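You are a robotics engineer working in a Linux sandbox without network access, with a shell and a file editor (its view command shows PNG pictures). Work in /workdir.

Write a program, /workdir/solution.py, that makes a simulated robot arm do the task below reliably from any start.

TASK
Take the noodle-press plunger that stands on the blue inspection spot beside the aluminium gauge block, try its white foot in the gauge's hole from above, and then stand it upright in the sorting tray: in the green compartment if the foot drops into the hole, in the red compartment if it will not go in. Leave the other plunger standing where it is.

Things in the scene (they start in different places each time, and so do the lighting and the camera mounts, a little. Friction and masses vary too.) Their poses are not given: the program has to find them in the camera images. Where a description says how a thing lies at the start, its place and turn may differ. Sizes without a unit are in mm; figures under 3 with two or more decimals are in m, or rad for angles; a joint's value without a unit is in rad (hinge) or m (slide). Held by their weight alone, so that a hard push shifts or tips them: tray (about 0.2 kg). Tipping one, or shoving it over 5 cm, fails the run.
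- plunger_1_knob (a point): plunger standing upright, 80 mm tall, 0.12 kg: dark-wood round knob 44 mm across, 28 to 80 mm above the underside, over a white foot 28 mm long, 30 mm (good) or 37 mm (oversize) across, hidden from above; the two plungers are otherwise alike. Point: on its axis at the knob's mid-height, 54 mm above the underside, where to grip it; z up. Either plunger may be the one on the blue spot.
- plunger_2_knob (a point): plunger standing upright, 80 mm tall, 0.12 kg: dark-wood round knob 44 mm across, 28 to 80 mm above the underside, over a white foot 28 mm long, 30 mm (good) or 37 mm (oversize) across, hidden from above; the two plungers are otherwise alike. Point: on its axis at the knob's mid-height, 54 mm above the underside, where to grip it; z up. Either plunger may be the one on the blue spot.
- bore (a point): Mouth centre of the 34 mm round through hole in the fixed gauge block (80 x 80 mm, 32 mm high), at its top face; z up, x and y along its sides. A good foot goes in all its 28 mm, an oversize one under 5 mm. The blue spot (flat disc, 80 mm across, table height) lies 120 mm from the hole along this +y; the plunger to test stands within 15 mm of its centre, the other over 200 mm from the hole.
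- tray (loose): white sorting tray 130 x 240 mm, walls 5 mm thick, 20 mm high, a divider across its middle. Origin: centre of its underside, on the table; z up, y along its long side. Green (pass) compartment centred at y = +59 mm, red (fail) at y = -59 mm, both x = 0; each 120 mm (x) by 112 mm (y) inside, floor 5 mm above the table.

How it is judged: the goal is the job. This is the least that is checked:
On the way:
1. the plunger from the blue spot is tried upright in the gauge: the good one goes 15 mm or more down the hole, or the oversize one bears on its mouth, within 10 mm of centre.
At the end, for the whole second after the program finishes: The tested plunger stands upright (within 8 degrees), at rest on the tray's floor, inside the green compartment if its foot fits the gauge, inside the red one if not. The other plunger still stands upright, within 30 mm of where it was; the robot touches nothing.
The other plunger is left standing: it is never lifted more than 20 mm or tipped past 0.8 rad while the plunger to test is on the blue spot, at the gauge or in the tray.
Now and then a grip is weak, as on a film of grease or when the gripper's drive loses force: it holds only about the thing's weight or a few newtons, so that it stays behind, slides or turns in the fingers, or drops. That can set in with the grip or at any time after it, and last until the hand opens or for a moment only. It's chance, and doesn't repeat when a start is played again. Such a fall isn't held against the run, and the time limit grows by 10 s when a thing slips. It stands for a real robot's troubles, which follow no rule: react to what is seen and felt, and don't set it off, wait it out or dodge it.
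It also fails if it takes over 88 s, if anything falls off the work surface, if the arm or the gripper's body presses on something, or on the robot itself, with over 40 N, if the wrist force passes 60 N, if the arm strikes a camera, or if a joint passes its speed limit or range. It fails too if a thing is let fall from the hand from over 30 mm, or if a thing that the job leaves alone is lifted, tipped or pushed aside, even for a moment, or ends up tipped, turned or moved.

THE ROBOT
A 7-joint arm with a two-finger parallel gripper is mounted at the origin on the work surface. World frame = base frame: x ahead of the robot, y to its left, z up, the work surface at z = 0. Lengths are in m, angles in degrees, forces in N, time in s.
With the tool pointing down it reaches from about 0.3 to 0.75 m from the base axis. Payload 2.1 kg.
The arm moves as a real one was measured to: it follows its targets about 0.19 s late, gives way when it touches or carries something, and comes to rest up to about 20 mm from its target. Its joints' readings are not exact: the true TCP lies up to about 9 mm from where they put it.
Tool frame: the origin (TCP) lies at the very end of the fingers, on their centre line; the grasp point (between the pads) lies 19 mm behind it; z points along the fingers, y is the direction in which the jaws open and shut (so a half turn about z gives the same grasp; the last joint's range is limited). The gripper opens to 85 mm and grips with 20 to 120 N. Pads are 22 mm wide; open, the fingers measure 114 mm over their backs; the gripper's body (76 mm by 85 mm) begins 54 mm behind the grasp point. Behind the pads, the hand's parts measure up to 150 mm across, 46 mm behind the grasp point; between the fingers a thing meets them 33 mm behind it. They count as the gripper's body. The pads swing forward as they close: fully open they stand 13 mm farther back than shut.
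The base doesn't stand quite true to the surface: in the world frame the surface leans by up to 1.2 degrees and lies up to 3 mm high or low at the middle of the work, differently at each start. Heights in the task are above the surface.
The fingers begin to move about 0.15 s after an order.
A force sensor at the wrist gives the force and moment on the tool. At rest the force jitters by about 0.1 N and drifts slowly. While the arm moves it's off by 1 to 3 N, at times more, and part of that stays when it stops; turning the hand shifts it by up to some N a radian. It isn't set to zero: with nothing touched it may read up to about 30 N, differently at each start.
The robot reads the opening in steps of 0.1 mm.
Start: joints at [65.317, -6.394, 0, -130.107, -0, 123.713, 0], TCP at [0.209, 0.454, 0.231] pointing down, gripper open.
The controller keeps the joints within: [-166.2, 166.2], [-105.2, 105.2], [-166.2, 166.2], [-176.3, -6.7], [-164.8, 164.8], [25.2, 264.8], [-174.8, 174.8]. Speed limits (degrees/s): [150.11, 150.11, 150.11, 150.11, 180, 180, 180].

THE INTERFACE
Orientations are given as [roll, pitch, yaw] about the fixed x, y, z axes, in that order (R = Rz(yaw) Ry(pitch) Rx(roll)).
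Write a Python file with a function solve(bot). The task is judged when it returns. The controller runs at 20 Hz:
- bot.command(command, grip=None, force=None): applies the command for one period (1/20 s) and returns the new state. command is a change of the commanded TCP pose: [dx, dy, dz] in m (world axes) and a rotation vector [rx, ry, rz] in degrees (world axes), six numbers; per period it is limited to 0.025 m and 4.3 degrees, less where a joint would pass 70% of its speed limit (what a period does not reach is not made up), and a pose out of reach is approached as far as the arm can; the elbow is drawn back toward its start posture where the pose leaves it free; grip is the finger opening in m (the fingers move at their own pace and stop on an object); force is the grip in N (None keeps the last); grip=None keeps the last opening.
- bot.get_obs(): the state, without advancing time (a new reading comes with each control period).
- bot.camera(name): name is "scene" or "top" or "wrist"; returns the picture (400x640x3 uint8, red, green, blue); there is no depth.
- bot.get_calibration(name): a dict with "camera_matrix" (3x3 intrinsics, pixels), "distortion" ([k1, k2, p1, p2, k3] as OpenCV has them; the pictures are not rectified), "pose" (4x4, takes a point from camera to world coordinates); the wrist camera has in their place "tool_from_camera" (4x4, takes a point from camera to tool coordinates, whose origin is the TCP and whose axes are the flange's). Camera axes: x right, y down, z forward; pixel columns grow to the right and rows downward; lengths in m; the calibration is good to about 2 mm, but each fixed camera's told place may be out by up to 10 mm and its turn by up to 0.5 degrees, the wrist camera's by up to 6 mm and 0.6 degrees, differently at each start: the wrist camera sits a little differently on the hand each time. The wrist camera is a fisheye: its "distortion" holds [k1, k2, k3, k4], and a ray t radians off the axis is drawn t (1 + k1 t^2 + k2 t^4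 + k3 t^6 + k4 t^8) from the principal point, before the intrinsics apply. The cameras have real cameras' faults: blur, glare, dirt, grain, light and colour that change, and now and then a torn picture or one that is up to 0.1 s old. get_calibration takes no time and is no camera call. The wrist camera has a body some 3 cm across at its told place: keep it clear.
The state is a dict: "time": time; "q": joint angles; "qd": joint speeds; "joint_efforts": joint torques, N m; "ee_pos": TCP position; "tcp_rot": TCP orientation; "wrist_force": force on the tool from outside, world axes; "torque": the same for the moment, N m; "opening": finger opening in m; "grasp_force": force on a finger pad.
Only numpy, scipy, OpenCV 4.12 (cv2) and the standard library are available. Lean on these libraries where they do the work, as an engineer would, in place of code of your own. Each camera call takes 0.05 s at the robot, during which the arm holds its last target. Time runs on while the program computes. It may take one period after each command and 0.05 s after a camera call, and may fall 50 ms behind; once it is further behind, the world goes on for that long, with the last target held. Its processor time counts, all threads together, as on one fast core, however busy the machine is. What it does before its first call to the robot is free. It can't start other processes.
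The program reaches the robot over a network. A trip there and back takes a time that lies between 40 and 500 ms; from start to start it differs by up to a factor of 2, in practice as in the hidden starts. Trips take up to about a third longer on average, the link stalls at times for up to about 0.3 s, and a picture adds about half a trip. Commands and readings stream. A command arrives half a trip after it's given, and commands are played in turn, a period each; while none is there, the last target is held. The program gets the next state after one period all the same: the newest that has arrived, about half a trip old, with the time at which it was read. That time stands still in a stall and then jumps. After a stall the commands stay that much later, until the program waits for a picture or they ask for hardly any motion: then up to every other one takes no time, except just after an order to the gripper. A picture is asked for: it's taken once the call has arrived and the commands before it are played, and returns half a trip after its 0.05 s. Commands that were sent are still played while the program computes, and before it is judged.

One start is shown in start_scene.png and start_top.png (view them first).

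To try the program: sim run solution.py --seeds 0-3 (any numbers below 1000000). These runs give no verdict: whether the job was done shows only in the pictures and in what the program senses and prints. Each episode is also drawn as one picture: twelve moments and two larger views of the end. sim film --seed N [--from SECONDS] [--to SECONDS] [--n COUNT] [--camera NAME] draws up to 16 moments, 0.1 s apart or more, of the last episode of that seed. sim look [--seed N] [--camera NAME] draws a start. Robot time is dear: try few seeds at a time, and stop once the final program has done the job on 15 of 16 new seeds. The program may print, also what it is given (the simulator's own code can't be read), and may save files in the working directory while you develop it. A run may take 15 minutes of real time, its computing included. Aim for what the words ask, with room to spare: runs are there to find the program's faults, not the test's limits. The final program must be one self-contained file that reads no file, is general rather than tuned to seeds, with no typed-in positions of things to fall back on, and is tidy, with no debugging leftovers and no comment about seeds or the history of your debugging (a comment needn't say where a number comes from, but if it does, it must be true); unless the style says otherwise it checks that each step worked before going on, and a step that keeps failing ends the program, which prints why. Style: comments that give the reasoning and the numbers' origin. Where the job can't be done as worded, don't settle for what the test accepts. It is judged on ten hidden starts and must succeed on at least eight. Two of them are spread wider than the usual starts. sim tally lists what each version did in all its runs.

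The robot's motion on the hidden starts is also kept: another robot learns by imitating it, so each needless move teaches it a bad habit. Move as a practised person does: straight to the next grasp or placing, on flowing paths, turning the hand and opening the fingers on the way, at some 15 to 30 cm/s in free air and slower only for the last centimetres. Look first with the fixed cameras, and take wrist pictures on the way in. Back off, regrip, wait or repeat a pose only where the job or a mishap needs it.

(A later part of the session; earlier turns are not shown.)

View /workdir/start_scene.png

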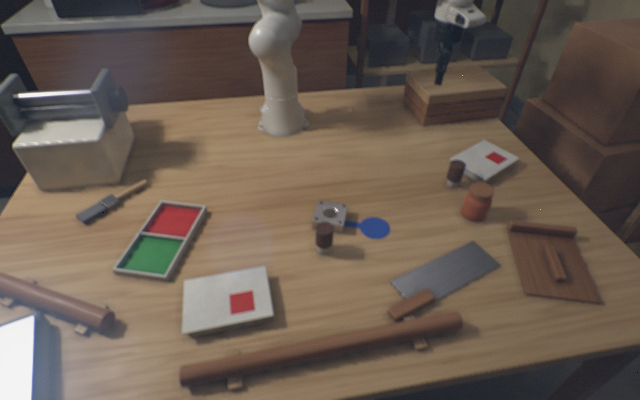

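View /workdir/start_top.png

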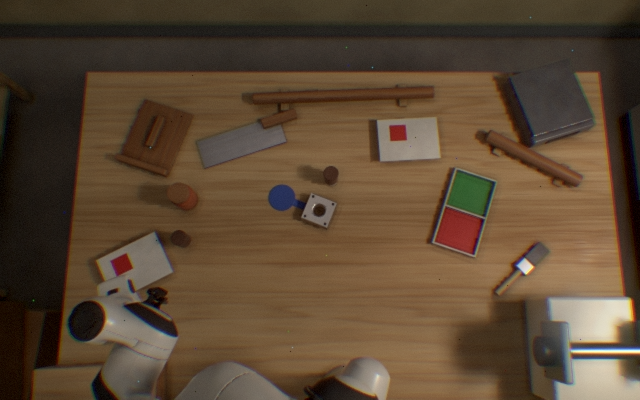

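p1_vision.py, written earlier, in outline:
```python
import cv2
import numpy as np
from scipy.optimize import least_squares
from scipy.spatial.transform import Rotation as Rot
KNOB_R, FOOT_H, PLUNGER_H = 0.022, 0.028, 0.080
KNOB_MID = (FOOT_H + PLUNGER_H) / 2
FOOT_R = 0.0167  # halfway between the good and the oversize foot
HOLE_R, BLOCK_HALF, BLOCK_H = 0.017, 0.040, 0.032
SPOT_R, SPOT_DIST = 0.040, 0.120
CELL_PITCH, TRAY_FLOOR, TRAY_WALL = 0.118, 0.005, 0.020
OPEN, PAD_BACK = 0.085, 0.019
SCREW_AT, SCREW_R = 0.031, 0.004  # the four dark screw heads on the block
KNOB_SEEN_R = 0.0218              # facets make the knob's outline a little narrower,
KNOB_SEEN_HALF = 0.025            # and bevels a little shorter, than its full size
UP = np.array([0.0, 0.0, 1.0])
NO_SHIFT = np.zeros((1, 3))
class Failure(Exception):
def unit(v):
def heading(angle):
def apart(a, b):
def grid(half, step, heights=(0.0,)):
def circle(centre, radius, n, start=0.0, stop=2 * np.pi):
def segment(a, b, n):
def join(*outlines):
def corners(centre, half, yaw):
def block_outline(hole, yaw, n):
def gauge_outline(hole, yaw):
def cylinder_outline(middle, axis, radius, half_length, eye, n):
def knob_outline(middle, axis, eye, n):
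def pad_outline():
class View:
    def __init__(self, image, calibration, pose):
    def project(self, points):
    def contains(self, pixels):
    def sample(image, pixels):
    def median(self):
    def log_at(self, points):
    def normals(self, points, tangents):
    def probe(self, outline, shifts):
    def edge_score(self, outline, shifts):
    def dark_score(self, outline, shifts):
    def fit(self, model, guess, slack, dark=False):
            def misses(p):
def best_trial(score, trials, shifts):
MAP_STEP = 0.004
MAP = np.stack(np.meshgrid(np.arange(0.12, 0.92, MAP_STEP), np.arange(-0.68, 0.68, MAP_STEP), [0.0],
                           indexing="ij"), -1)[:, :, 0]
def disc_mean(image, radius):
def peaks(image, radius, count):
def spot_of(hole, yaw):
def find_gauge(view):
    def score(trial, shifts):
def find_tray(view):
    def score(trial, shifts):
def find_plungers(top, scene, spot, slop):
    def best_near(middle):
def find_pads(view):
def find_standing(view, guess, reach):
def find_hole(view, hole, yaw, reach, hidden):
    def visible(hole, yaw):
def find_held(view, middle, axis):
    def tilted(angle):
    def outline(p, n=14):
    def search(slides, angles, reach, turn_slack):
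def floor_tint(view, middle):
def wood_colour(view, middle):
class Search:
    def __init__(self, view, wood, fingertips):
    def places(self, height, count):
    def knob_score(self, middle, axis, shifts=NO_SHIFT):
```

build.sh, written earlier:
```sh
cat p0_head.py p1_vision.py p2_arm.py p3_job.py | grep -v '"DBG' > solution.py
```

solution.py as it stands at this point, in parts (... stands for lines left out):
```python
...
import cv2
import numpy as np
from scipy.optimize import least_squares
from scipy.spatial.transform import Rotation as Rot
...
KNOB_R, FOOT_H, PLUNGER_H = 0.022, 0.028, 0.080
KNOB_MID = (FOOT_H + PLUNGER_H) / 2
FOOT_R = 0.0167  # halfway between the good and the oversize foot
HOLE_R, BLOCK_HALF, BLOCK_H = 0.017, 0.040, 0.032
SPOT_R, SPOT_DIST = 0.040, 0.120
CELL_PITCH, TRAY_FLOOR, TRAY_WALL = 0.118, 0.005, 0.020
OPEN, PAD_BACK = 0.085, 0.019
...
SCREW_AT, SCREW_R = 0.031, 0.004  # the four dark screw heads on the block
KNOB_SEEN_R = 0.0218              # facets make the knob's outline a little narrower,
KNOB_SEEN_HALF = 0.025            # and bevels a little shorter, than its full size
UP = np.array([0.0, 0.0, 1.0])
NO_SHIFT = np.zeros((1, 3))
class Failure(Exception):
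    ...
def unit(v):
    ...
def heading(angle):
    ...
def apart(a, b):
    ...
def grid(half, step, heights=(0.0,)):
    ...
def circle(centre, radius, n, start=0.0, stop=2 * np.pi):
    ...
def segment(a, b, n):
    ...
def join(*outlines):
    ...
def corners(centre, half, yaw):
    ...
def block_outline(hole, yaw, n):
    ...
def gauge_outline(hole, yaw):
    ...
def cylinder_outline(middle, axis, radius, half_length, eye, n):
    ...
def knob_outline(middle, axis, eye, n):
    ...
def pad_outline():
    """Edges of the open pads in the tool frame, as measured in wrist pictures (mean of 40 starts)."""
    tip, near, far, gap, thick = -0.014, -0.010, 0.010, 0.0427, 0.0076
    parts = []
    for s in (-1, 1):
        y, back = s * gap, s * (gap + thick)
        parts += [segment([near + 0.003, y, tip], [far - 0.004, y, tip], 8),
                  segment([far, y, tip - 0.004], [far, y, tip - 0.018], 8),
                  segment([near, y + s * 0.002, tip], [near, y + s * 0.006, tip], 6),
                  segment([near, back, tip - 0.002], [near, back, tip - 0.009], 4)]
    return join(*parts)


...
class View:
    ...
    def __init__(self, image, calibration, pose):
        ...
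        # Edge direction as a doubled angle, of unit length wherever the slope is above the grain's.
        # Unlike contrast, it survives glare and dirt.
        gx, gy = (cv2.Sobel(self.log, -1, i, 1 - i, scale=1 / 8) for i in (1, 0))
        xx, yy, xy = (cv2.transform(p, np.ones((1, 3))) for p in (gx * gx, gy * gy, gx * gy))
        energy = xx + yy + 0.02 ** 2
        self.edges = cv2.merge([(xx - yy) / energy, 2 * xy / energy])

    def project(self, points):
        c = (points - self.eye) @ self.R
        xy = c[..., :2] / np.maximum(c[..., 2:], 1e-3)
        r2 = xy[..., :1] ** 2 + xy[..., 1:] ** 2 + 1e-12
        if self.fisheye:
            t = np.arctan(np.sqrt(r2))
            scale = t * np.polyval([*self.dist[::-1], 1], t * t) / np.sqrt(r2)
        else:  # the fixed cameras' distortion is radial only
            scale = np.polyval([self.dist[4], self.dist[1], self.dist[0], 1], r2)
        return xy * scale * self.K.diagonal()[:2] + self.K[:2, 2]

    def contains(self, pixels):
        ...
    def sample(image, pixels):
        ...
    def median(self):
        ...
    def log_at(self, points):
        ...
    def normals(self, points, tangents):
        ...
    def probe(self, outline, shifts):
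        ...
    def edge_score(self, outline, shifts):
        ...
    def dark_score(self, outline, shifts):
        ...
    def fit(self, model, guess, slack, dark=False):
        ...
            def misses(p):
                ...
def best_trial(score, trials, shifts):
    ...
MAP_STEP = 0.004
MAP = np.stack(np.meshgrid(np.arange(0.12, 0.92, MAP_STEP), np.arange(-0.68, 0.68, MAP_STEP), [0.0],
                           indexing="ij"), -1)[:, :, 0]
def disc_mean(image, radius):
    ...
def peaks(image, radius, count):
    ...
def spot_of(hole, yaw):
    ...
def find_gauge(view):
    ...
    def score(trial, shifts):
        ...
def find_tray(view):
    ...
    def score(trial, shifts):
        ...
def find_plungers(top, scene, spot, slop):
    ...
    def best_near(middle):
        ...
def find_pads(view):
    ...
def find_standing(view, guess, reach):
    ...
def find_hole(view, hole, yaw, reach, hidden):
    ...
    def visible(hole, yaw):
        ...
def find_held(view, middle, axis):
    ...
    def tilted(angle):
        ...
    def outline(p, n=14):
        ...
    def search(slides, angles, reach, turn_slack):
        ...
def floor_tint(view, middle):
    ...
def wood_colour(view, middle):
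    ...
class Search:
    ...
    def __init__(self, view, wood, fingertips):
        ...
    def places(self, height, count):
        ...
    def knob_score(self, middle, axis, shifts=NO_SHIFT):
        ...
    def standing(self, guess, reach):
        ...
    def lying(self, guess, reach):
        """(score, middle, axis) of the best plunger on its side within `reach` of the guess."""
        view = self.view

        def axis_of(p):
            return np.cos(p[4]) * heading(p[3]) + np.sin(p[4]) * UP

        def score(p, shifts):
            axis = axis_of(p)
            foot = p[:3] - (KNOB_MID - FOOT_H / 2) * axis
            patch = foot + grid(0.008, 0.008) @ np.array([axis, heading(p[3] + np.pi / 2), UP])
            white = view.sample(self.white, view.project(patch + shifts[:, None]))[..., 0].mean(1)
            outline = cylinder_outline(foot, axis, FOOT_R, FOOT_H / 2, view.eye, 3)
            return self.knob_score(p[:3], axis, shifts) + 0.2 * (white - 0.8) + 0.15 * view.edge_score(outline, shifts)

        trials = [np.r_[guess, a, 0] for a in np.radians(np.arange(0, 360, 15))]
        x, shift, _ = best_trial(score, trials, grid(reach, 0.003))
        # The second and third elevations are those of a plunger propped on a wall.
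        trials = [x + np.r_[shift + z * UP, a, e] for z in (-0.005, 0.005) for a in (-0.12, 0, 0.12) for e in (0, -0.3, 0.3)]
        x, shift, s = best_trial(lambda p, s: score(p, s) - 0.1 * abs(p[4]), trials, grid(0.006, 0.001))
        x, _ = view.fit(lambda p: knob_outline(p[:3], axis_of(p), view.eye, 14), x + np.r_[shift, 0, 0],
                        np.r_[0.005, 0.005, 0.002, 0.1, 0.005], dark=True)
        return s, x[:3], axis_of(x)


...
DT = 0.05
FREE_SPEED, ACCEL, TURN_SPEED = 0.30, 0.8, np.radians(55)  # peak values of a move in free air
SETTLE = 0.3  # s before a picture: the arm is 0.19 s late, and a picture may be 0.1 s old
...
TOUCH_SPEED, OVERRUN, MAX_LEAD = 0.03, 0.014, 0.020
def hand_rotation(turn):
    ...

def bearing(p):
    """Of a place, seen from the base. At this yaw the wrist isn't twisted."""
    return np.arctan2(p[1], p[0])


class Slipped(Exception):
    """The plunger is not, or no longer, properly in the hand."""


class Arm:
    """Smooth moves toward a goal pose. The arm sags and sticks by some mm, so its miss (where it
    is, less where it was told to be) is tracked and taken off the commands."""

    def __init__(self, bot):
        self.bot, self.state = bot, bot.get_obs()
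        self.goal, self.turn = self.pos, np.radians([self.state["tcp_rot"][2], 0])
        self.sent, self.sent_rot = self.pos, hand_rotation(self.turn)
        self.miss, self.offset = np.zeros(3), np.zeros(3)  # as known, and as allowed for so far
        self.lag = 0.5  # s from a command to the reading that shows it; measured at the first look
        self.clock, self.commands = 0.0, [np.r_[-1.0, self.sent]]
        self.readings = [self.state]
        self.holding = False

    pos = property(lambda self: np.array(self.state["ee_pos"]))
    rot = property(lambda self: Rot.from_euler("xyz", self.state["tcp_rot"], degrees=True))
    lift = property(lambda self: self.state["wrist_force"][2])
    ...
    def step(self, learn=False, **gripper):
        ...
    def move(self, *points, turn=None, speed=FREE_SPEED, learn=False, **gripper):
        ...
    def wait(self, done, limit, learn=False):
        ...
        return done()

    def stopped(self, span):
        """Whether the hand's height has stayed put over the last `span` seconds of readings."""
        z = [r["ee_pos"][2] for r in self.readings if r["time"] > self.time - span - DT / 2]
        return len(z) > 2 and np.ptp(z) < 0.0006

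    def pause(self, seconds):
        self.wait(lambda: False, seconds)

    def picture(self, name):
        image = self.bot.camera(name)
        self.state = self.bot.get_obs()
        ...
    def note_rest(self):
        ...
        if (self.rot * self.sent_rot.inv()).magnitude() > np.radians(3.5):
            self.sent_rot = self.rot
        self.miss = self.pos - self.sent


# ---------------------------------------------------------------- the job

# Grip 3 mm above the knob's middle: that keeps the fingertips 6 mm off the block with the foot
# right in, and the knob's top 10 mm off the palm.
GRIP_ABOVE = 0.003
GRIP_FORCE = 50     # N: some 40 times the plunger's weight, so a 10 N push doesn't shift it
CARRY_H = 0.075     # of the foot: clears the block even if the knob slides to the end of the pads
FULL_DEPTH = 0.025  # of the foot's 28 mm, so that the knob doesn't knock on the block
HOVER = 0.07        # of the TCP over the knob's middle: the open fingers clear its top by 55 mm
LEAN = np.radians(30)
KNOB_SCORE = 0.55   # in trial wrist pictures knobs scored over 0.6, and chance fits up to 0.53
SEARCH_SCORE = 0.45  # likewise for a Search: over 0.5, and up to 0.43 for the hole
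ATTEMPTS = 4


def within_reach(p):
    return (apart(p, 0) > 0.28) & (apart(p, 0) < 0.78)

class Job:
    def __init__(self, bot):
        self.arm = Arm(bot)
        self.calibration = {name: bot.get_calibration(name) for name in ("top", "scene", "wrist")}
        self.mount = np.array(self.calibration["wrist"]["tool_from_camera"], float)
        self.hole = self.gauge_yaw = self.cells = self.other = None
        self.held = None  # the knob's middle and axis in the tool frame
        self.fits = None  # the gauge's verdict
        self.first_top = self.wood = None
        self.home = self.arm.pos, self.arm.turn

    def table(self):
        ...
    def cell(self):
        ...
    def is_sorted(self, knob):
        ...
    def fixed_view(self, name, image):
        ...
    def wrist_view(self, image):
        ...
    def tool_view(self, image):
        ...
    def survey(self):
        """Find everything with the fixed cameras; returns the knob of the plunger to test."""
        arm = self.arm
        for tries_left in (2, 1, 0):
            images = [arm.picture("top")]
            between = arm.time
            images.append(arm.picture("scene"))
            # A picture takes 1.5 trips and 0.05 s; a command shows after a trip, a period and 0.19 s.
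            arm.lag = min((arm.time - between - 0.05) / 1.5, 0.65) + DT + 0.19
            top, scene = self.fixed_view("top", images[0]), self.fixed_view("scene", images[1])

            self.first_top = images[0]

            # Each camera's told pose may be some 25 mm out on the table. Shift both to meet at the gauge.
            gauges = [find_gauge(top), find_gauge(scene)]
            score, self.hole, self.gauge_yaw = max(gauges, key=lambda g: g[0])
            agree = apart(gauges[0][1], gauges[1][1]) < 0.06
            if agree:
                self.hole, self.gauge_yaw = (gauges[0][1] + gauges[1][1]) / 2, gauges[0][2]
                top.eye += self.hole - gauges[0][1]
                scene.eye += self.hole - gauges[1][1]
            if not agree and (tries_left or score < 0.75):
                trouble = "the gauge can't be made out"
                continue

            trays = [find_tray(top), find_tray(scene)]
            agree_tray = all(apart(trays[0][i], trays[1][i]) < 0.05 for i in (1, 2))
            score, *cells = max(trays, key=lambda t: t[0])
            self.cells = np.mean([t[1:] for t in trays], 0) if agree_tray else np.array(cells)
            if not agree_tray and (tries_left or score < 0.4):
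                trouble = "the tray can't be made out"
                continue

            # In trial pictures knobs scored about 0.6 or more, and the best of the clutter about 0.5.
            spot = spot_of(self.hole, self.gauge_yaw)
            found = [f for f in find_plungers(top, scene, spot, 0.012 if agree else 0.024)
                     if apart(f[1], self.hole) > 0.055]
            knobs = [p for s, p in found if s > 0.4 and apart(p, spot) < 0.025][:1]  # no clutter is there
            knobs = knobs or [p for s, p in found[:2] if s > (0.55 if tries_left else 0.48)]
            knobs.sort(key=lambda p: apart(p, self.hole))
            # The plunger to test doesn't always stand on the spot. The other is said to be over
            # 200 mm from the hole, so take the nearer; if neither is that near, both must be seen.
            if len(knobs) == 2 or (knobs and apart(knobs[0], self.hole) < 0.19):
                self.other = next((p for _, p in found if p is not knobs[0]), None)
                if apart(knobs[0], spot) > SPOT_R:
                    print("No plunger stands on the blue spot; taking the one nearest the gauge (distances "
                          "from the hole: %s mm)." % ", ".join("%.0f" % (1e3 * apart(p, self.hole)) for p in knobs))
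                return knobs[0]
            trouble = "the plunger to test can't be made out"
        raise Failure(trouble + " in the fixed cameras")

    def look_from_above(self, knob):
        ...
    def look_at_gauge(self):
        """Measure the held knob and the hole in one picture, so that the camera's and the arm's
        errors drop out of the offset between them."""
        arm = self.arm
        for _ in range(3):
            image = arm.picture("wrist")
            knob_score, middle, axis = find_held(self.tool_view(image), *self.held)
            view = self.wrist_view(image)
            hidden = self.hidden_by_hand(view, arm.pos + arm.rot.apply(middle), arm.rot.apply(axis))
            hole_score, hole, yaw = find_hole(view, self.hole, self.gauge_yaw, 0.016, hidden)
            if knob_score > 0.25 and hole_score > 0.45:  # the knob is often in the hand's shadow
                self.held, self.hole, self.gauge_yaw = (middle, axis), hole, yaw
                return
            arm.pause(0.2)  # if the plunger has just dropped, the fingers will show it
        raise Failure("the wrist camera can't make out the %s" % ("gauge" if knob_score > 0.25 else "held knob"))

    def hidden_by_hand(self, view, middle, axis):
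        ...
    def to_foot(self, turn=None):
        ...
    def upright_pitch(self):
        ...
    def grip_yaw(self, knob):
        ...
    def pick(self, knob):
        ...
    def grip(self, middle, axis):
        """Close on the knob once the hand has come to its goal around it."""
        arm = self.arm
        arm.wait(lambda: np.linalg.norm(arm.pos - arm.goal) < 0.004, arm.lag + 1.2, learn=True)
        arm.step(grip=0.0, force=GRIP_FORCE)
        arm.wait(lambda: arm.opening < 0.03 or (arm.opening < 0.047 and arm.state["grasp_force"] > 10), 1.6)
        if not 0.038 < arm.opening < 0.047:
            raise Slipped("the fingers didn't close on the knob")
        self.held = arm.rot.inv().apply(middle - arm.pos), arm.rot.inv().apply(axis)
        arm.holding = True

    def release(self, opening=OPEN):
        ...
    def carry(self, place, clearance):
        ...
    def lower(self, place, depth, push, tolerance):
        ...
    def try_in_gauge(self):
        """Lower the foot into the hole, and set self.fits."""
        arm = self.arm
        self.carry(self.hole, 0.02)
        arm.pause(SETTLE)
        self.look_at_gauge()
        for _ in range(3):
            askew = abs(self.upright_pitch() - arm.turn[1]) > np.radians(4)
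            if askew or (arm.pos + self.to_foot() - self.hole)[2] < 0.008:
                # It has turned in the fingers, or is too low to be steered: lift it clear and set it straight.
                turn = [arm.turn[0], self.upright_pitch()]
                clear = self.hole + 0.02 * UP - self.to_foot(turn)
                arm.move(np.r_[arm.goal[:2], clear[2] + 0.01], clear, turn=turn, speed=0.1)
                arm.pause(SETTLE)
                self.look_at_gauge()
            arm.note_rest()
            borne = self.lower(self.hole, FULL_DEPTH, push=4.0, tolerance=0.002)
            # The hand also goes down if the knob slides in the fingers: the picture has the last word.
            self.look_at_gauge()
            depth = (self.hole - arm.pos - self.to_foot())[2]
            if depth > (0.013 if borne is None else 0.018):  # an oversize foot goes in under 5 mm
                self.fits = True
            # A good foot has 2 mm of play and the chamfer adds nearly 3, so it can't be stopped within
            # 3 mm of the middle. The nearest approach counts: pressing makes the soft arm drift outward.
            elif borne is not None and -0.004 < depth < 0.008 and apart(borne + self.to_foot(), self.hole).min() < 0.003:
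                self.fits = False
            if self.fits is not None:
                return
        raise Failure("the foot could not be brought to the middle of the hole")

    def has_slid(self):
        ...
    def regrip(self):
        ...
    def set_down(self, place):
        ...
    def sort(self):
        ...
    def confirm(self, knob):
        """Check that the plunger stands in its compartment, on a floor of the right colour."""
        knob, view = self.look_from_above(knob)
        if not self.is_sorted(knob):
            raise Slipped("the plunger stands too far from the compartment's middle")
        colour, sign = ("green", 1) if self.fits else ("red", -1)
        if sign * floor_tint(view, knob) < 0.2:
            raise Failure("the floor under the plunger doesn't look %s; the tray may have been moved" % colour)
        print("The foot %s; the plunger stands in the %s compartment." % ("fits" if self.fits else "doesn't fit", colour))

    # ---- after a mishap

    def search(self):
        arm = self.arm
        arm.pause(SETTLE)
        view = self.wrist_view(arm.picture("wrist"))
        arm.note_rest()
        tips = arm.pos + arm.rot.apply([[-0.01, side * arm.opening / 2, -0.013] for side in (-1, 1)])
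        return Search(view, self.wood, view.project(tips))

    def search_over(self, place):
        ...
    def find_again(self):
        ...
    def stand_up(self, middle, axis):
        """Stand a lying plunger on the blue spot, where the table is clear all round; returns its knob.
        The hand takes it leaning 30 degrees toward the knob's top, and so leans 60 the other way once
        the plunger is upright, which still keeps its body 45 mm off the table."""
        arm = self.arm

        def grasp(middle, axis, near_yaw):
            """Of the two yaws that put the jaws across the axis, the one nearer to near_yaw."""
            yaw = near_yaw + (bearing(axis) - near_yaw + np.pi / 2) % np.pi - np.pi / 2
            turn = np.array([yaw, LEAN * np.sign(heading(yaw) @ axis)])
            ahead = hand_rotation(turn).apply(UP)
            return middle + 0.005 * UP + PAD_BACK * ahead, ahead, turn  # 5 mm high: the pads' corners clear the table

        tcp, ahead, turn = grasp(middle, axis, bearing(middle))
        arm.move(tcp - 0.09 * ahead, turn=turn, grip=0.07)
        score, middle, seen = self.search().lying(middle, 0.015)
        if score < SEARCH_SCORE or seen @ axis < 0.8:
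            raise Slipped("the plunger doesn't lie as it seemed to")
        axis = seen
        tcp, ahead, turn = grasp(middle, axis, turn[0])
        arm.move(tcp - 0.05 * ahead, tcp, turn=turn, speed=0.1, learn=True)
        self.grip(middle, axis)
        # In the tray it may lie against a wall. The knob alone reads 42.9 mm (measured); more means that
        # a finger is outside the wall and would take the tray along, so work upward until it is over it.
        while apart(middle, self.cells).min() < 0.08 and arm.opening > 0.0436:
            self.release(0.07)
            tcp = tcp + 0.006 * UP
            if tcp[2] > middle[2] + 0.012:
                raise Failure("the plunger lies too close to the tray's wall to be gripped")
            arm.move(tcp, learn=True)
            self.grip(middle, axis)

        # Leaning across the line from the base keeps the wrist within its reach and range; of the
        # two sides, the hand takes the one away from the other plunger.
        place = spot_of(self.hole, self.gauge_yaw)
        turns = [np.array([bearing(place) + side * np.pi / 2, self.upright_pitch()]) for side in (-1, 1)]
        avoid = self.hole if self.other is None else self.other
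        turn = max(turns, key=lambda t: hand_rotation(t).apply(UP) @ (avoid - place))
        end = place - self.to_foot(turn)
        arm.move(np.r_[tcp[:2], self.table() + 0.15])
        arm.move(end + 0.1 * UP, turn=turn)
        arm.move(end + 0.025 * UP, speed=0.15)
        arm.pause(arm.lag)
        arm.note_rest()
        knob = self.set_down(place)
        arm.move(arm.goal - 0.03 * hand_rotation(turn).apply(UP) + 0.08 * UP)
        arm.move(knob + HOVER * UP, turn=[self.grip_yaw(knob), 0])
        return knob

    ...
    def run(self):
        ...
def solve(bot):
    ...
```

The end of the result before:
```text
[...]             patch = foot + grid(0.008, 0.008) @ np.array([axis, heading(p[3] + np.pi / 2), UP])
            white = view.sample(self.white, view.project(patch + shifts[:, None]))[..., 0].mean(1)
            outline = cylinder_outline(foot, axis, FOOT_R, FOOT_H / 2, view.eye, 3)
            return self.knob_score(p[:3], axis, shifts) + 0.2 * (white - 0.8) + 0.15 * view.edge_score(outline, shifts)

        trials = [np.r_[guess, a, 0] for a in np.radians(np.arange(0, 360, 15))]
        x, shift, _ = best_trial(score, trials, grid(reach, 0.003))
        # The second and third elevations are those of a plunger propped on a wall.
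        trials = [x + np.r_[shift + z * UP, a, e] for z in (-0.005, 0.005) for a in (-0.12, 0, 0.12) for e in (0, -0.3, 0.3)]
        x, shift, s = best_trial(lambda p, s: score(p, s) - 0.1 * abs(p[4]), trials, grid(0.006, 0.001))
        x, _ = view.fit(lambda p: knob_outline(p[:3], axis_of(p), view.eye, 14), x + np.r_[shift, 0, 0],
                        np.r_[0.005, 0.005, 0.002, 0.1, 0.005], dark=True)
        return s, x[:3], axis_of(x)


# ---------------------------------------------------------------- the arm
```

```bash
cd /workdir; python3 - <<'E'
import cv2,numpy as np,time
P=np.random.rand(300000,3)+[0,0,1];K=np.eye(3)
t=time.time();cv2.projectPoints(P,np.zeros(3),np.zeros(3),K,np.zeros(5));print('cv2',time.time()-t)
t=time.time();cv2.fisheye.projectPoints(P[None],np.zeros(3),np.zeros(3),K,np.zeros(4));print('fish',time.time()-t)
from p1_vision import *
v=View(np.zeros((9,9,3),np.uint8),dict(camera_matrix=K,distortion=np.zeros(5)),np.eye(4))
t=time.time();v.project(P);print('own',time.time()-t)
def rep(a,b):
    global s
    assert a in s,a
    s=s.replace(a,b)
s=open('p1_vision.py').read()
rep("    def project(self, points):\n",'''    def project(self, points):
        """OpenCV's camera models. Its projectPoints also works out a Jacobian, which makes it too
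        slow for the searches' millions of points."""
''')
rep("as measured in wrist pictures (mean of 40 starts).","with sizes measured in wrist pictures.")
rep('''        trials = [x + np.r_[shift + z * UP, a, e] for z in (-0.005, 0.005) for a in (-0.12, 0, 0.12) for e in (0, -0.3, 0.3)]
''','''        trials = [x + np.r_[shift + z * UP, a, e]
                  for z in (-0.005, 0.005) for a in (-0.12, 0, 0.12) for e in (0, -0.3, 0.3)]
''')
open('p1_vision.py','w').write(s)
s=open('p2_arm.py').read()
rep('"""The plunger is not, or no longer, properly in the hand."""','"""The plunger isn\'t where it should be, in the hand or on the table; it has to be found again."""')
rep('''    lift = property(lambda self: self.state["wrist_force"][2])''','''    lift = property(lambda self: self.state["wrist_force"][2])  # upward force, not zeroed''')
rep("    def pause(self",'''    def jaws_stopped(self):
        return len(self.readings) > 2 and np.ptp([r["opening"] for r in self.readings[-3:]]) < 0.0002

    def pause(self''')
open('p2_arm.py','w').write(s)
s=open('p3_job.py').read()
rep("fingertips 6 mm off","fingertips 10 mm off")
rep("self.gauge_yaw, 0.016, hidden","self.gauge_yaw, 0.02, hidden")
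rep('''        arm.wait(lambda: arm.opening < 0.03 or (arm.opening < 0.047 and arm.state["grasp_force"] > 10), 1.6)
''','''        arm.wait(lambda: arm.opening < 0.047 and (arm.state["grasp_force"] > 10 or arm.jaws_stopped()), arm.lag + 1.2)
''')
rep('''images[1])

            self.first_top''','''images[1])
            self.first_top''')
rep("LEAN = np.radians(30)\n","LEAN = np.radians(30)  # of the hand, when it takes a lying plunger\n")
rep("likewise for a Search: over 0.5, and up to 0.43 for the hole","likewise for a Search: plungers in full view over 0.5, the gauge's hole 0.43")
rep("        self.first_top = self.wood = None\n","        self.first_top = self.wood = None  # the first top picture and the knob's colour, for finding it again\n")
rep('''            elif borne is not None and -0.004 < depth < 0.008 and apart(borne + self.to_foot(), self.hole).min() < 0.003:
                self.fits = False
''','''            elif borne is not None and -0.004 < depth < 0.008:
                if apart(borne + self.to_foot(), self.hole).min() < 0.003:
                    self.fits = False
''')
rep('''        print("The foot %s; the plunger stands in the %s compartment." % ("fits" if self.fits else "doesn't fit", colour))
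''','''        verdict = "fits" if self.fits else "doesn't fit"
        print("The foot %s; the plunger stands in the %s compartment." % (verdict, colour))
''')
rep('''    def search(self):
''','''    def search(self):
        """Let the arm come to rest, and take a wrist picture to search in."""
''')
rep("keeps its body 45 mm off","keeps its body some 45 mm off")
open('p3_job.py','w').write(s)
E
sh build.sh; awk 'length>120{print FILENAME": "FNR}' solution.py; grep -n -i "dbg\|seed" solution.py; sim run solution.py --seeds 100-107
```

```text
cv2 0.1913599967956543
fish 0.04277229309082031
own 0.025593996047973633
seed 100: ran (5.2 s, 1.37 s of it while the program computed)
  peaks (forces smoothed over 0.04 s; joint_speed as a share of its limit): {'wrist_N': 0.05, 'joint_speed': 0.0}
  printed:
    Stopped: the plunger to test can't be made out in the fixed cameras.
seed 101: ran (21.57 s, 1.42 s of it while the program computed)
  peaks (forces smoothed over 0.04 s; joint_speed as a share of its limit): {'wrist_N': 10.32, 'joint_speed': 0.25}
  printed:
    No plunger stands on the blue spot; taking the one nearest the gauge (distances from the hole: 117, 291 mm).
    The foot doesn't fit; the plunger stands in the red compartment.
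seed 102: ran (19.62 s, 1.29 s of it while the program computed)
  peaks (forces smoothed over 0.04 s; joint_speed as a share of its limit): {'wrist_N': 12.47, 'joint_speed': 0.19}
  printed:
    The foot fits; the plunger stands in the green compartment.
seed 103: ran (19.46 s, 1.05 s of it while the program computed)
  peaks (forces smoothed over 0.04 s; joint_speed as a share of its limit): {'wrist_N': 10.49, 'joint_speed': 0.16}
  printed:
    The foot fits; the plunger stands in the green compartment.
seed 104: ran (19.16 s, 0.77 s of it while the program computed)
  peaks (forces smoothed over 0.04 s; joint_speed as a share of its limit): {'wrist_N': 10.54, 'joint_speed': 0.22}
  printed:
    No plunger stands on the blue spot; taking the one nearest the gauge (distances from the hole: 141, 329 mm).
    The foot doesn't fit; the plunger stands in the red compartment.
seed 105: ran (18.71 s, 0.99 s of it while the program computed)
  peaks (forces smoothed over 0.04 s; joint_speed as a share of its limit): {'wrist_N': 12.56, 'joint_speed': 0.2}
  printed:
    The foot fits; the plunger stands in the green compartment.
seed 106: ran (22.58 s, 0.92 s of it while the program computed)
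  peaks (forces smoothed over 0.04 s; joint_speed as a share of its limit): {'wrist_N': 10.6, 'joint_speed': 0.18}
  printed:
    The foot doesn't fit; the plunger stands in the red compartment.
seed 107: ran (21.97 s, 0.99 s of it while the program computed)
  peaks (forces smoothed over 0.04 s; joint_speed as a share of its limit): {'wrist_N': 11.27, 'joint_speed': 0.31}
  printed:
    No plunger stands on the blue spot; taking the one nearest the gauge (distances from the hole: 190, 293 mm).
    The foot doesn't fit; the plunger stands in the red compartment.
seed 101 drawn, picture: /workdir/pics/film_39_101.png
seed 102 drawn, picture: /workdir/pics/film_39_102.png
seed 103 drawn, picture: /workdir/pics/film_39_103.png
seed 104 drawn, picture: /workdir/pics/film_39_104.png
seed 105 drawn, picture: /workdir/pics/film_39_105.png
seed 106 drawn, picture: /workdir/pics/film_39_106.png
seed 107 drawn, picture: /workdir/pics/film_39_107.png
8 run
```

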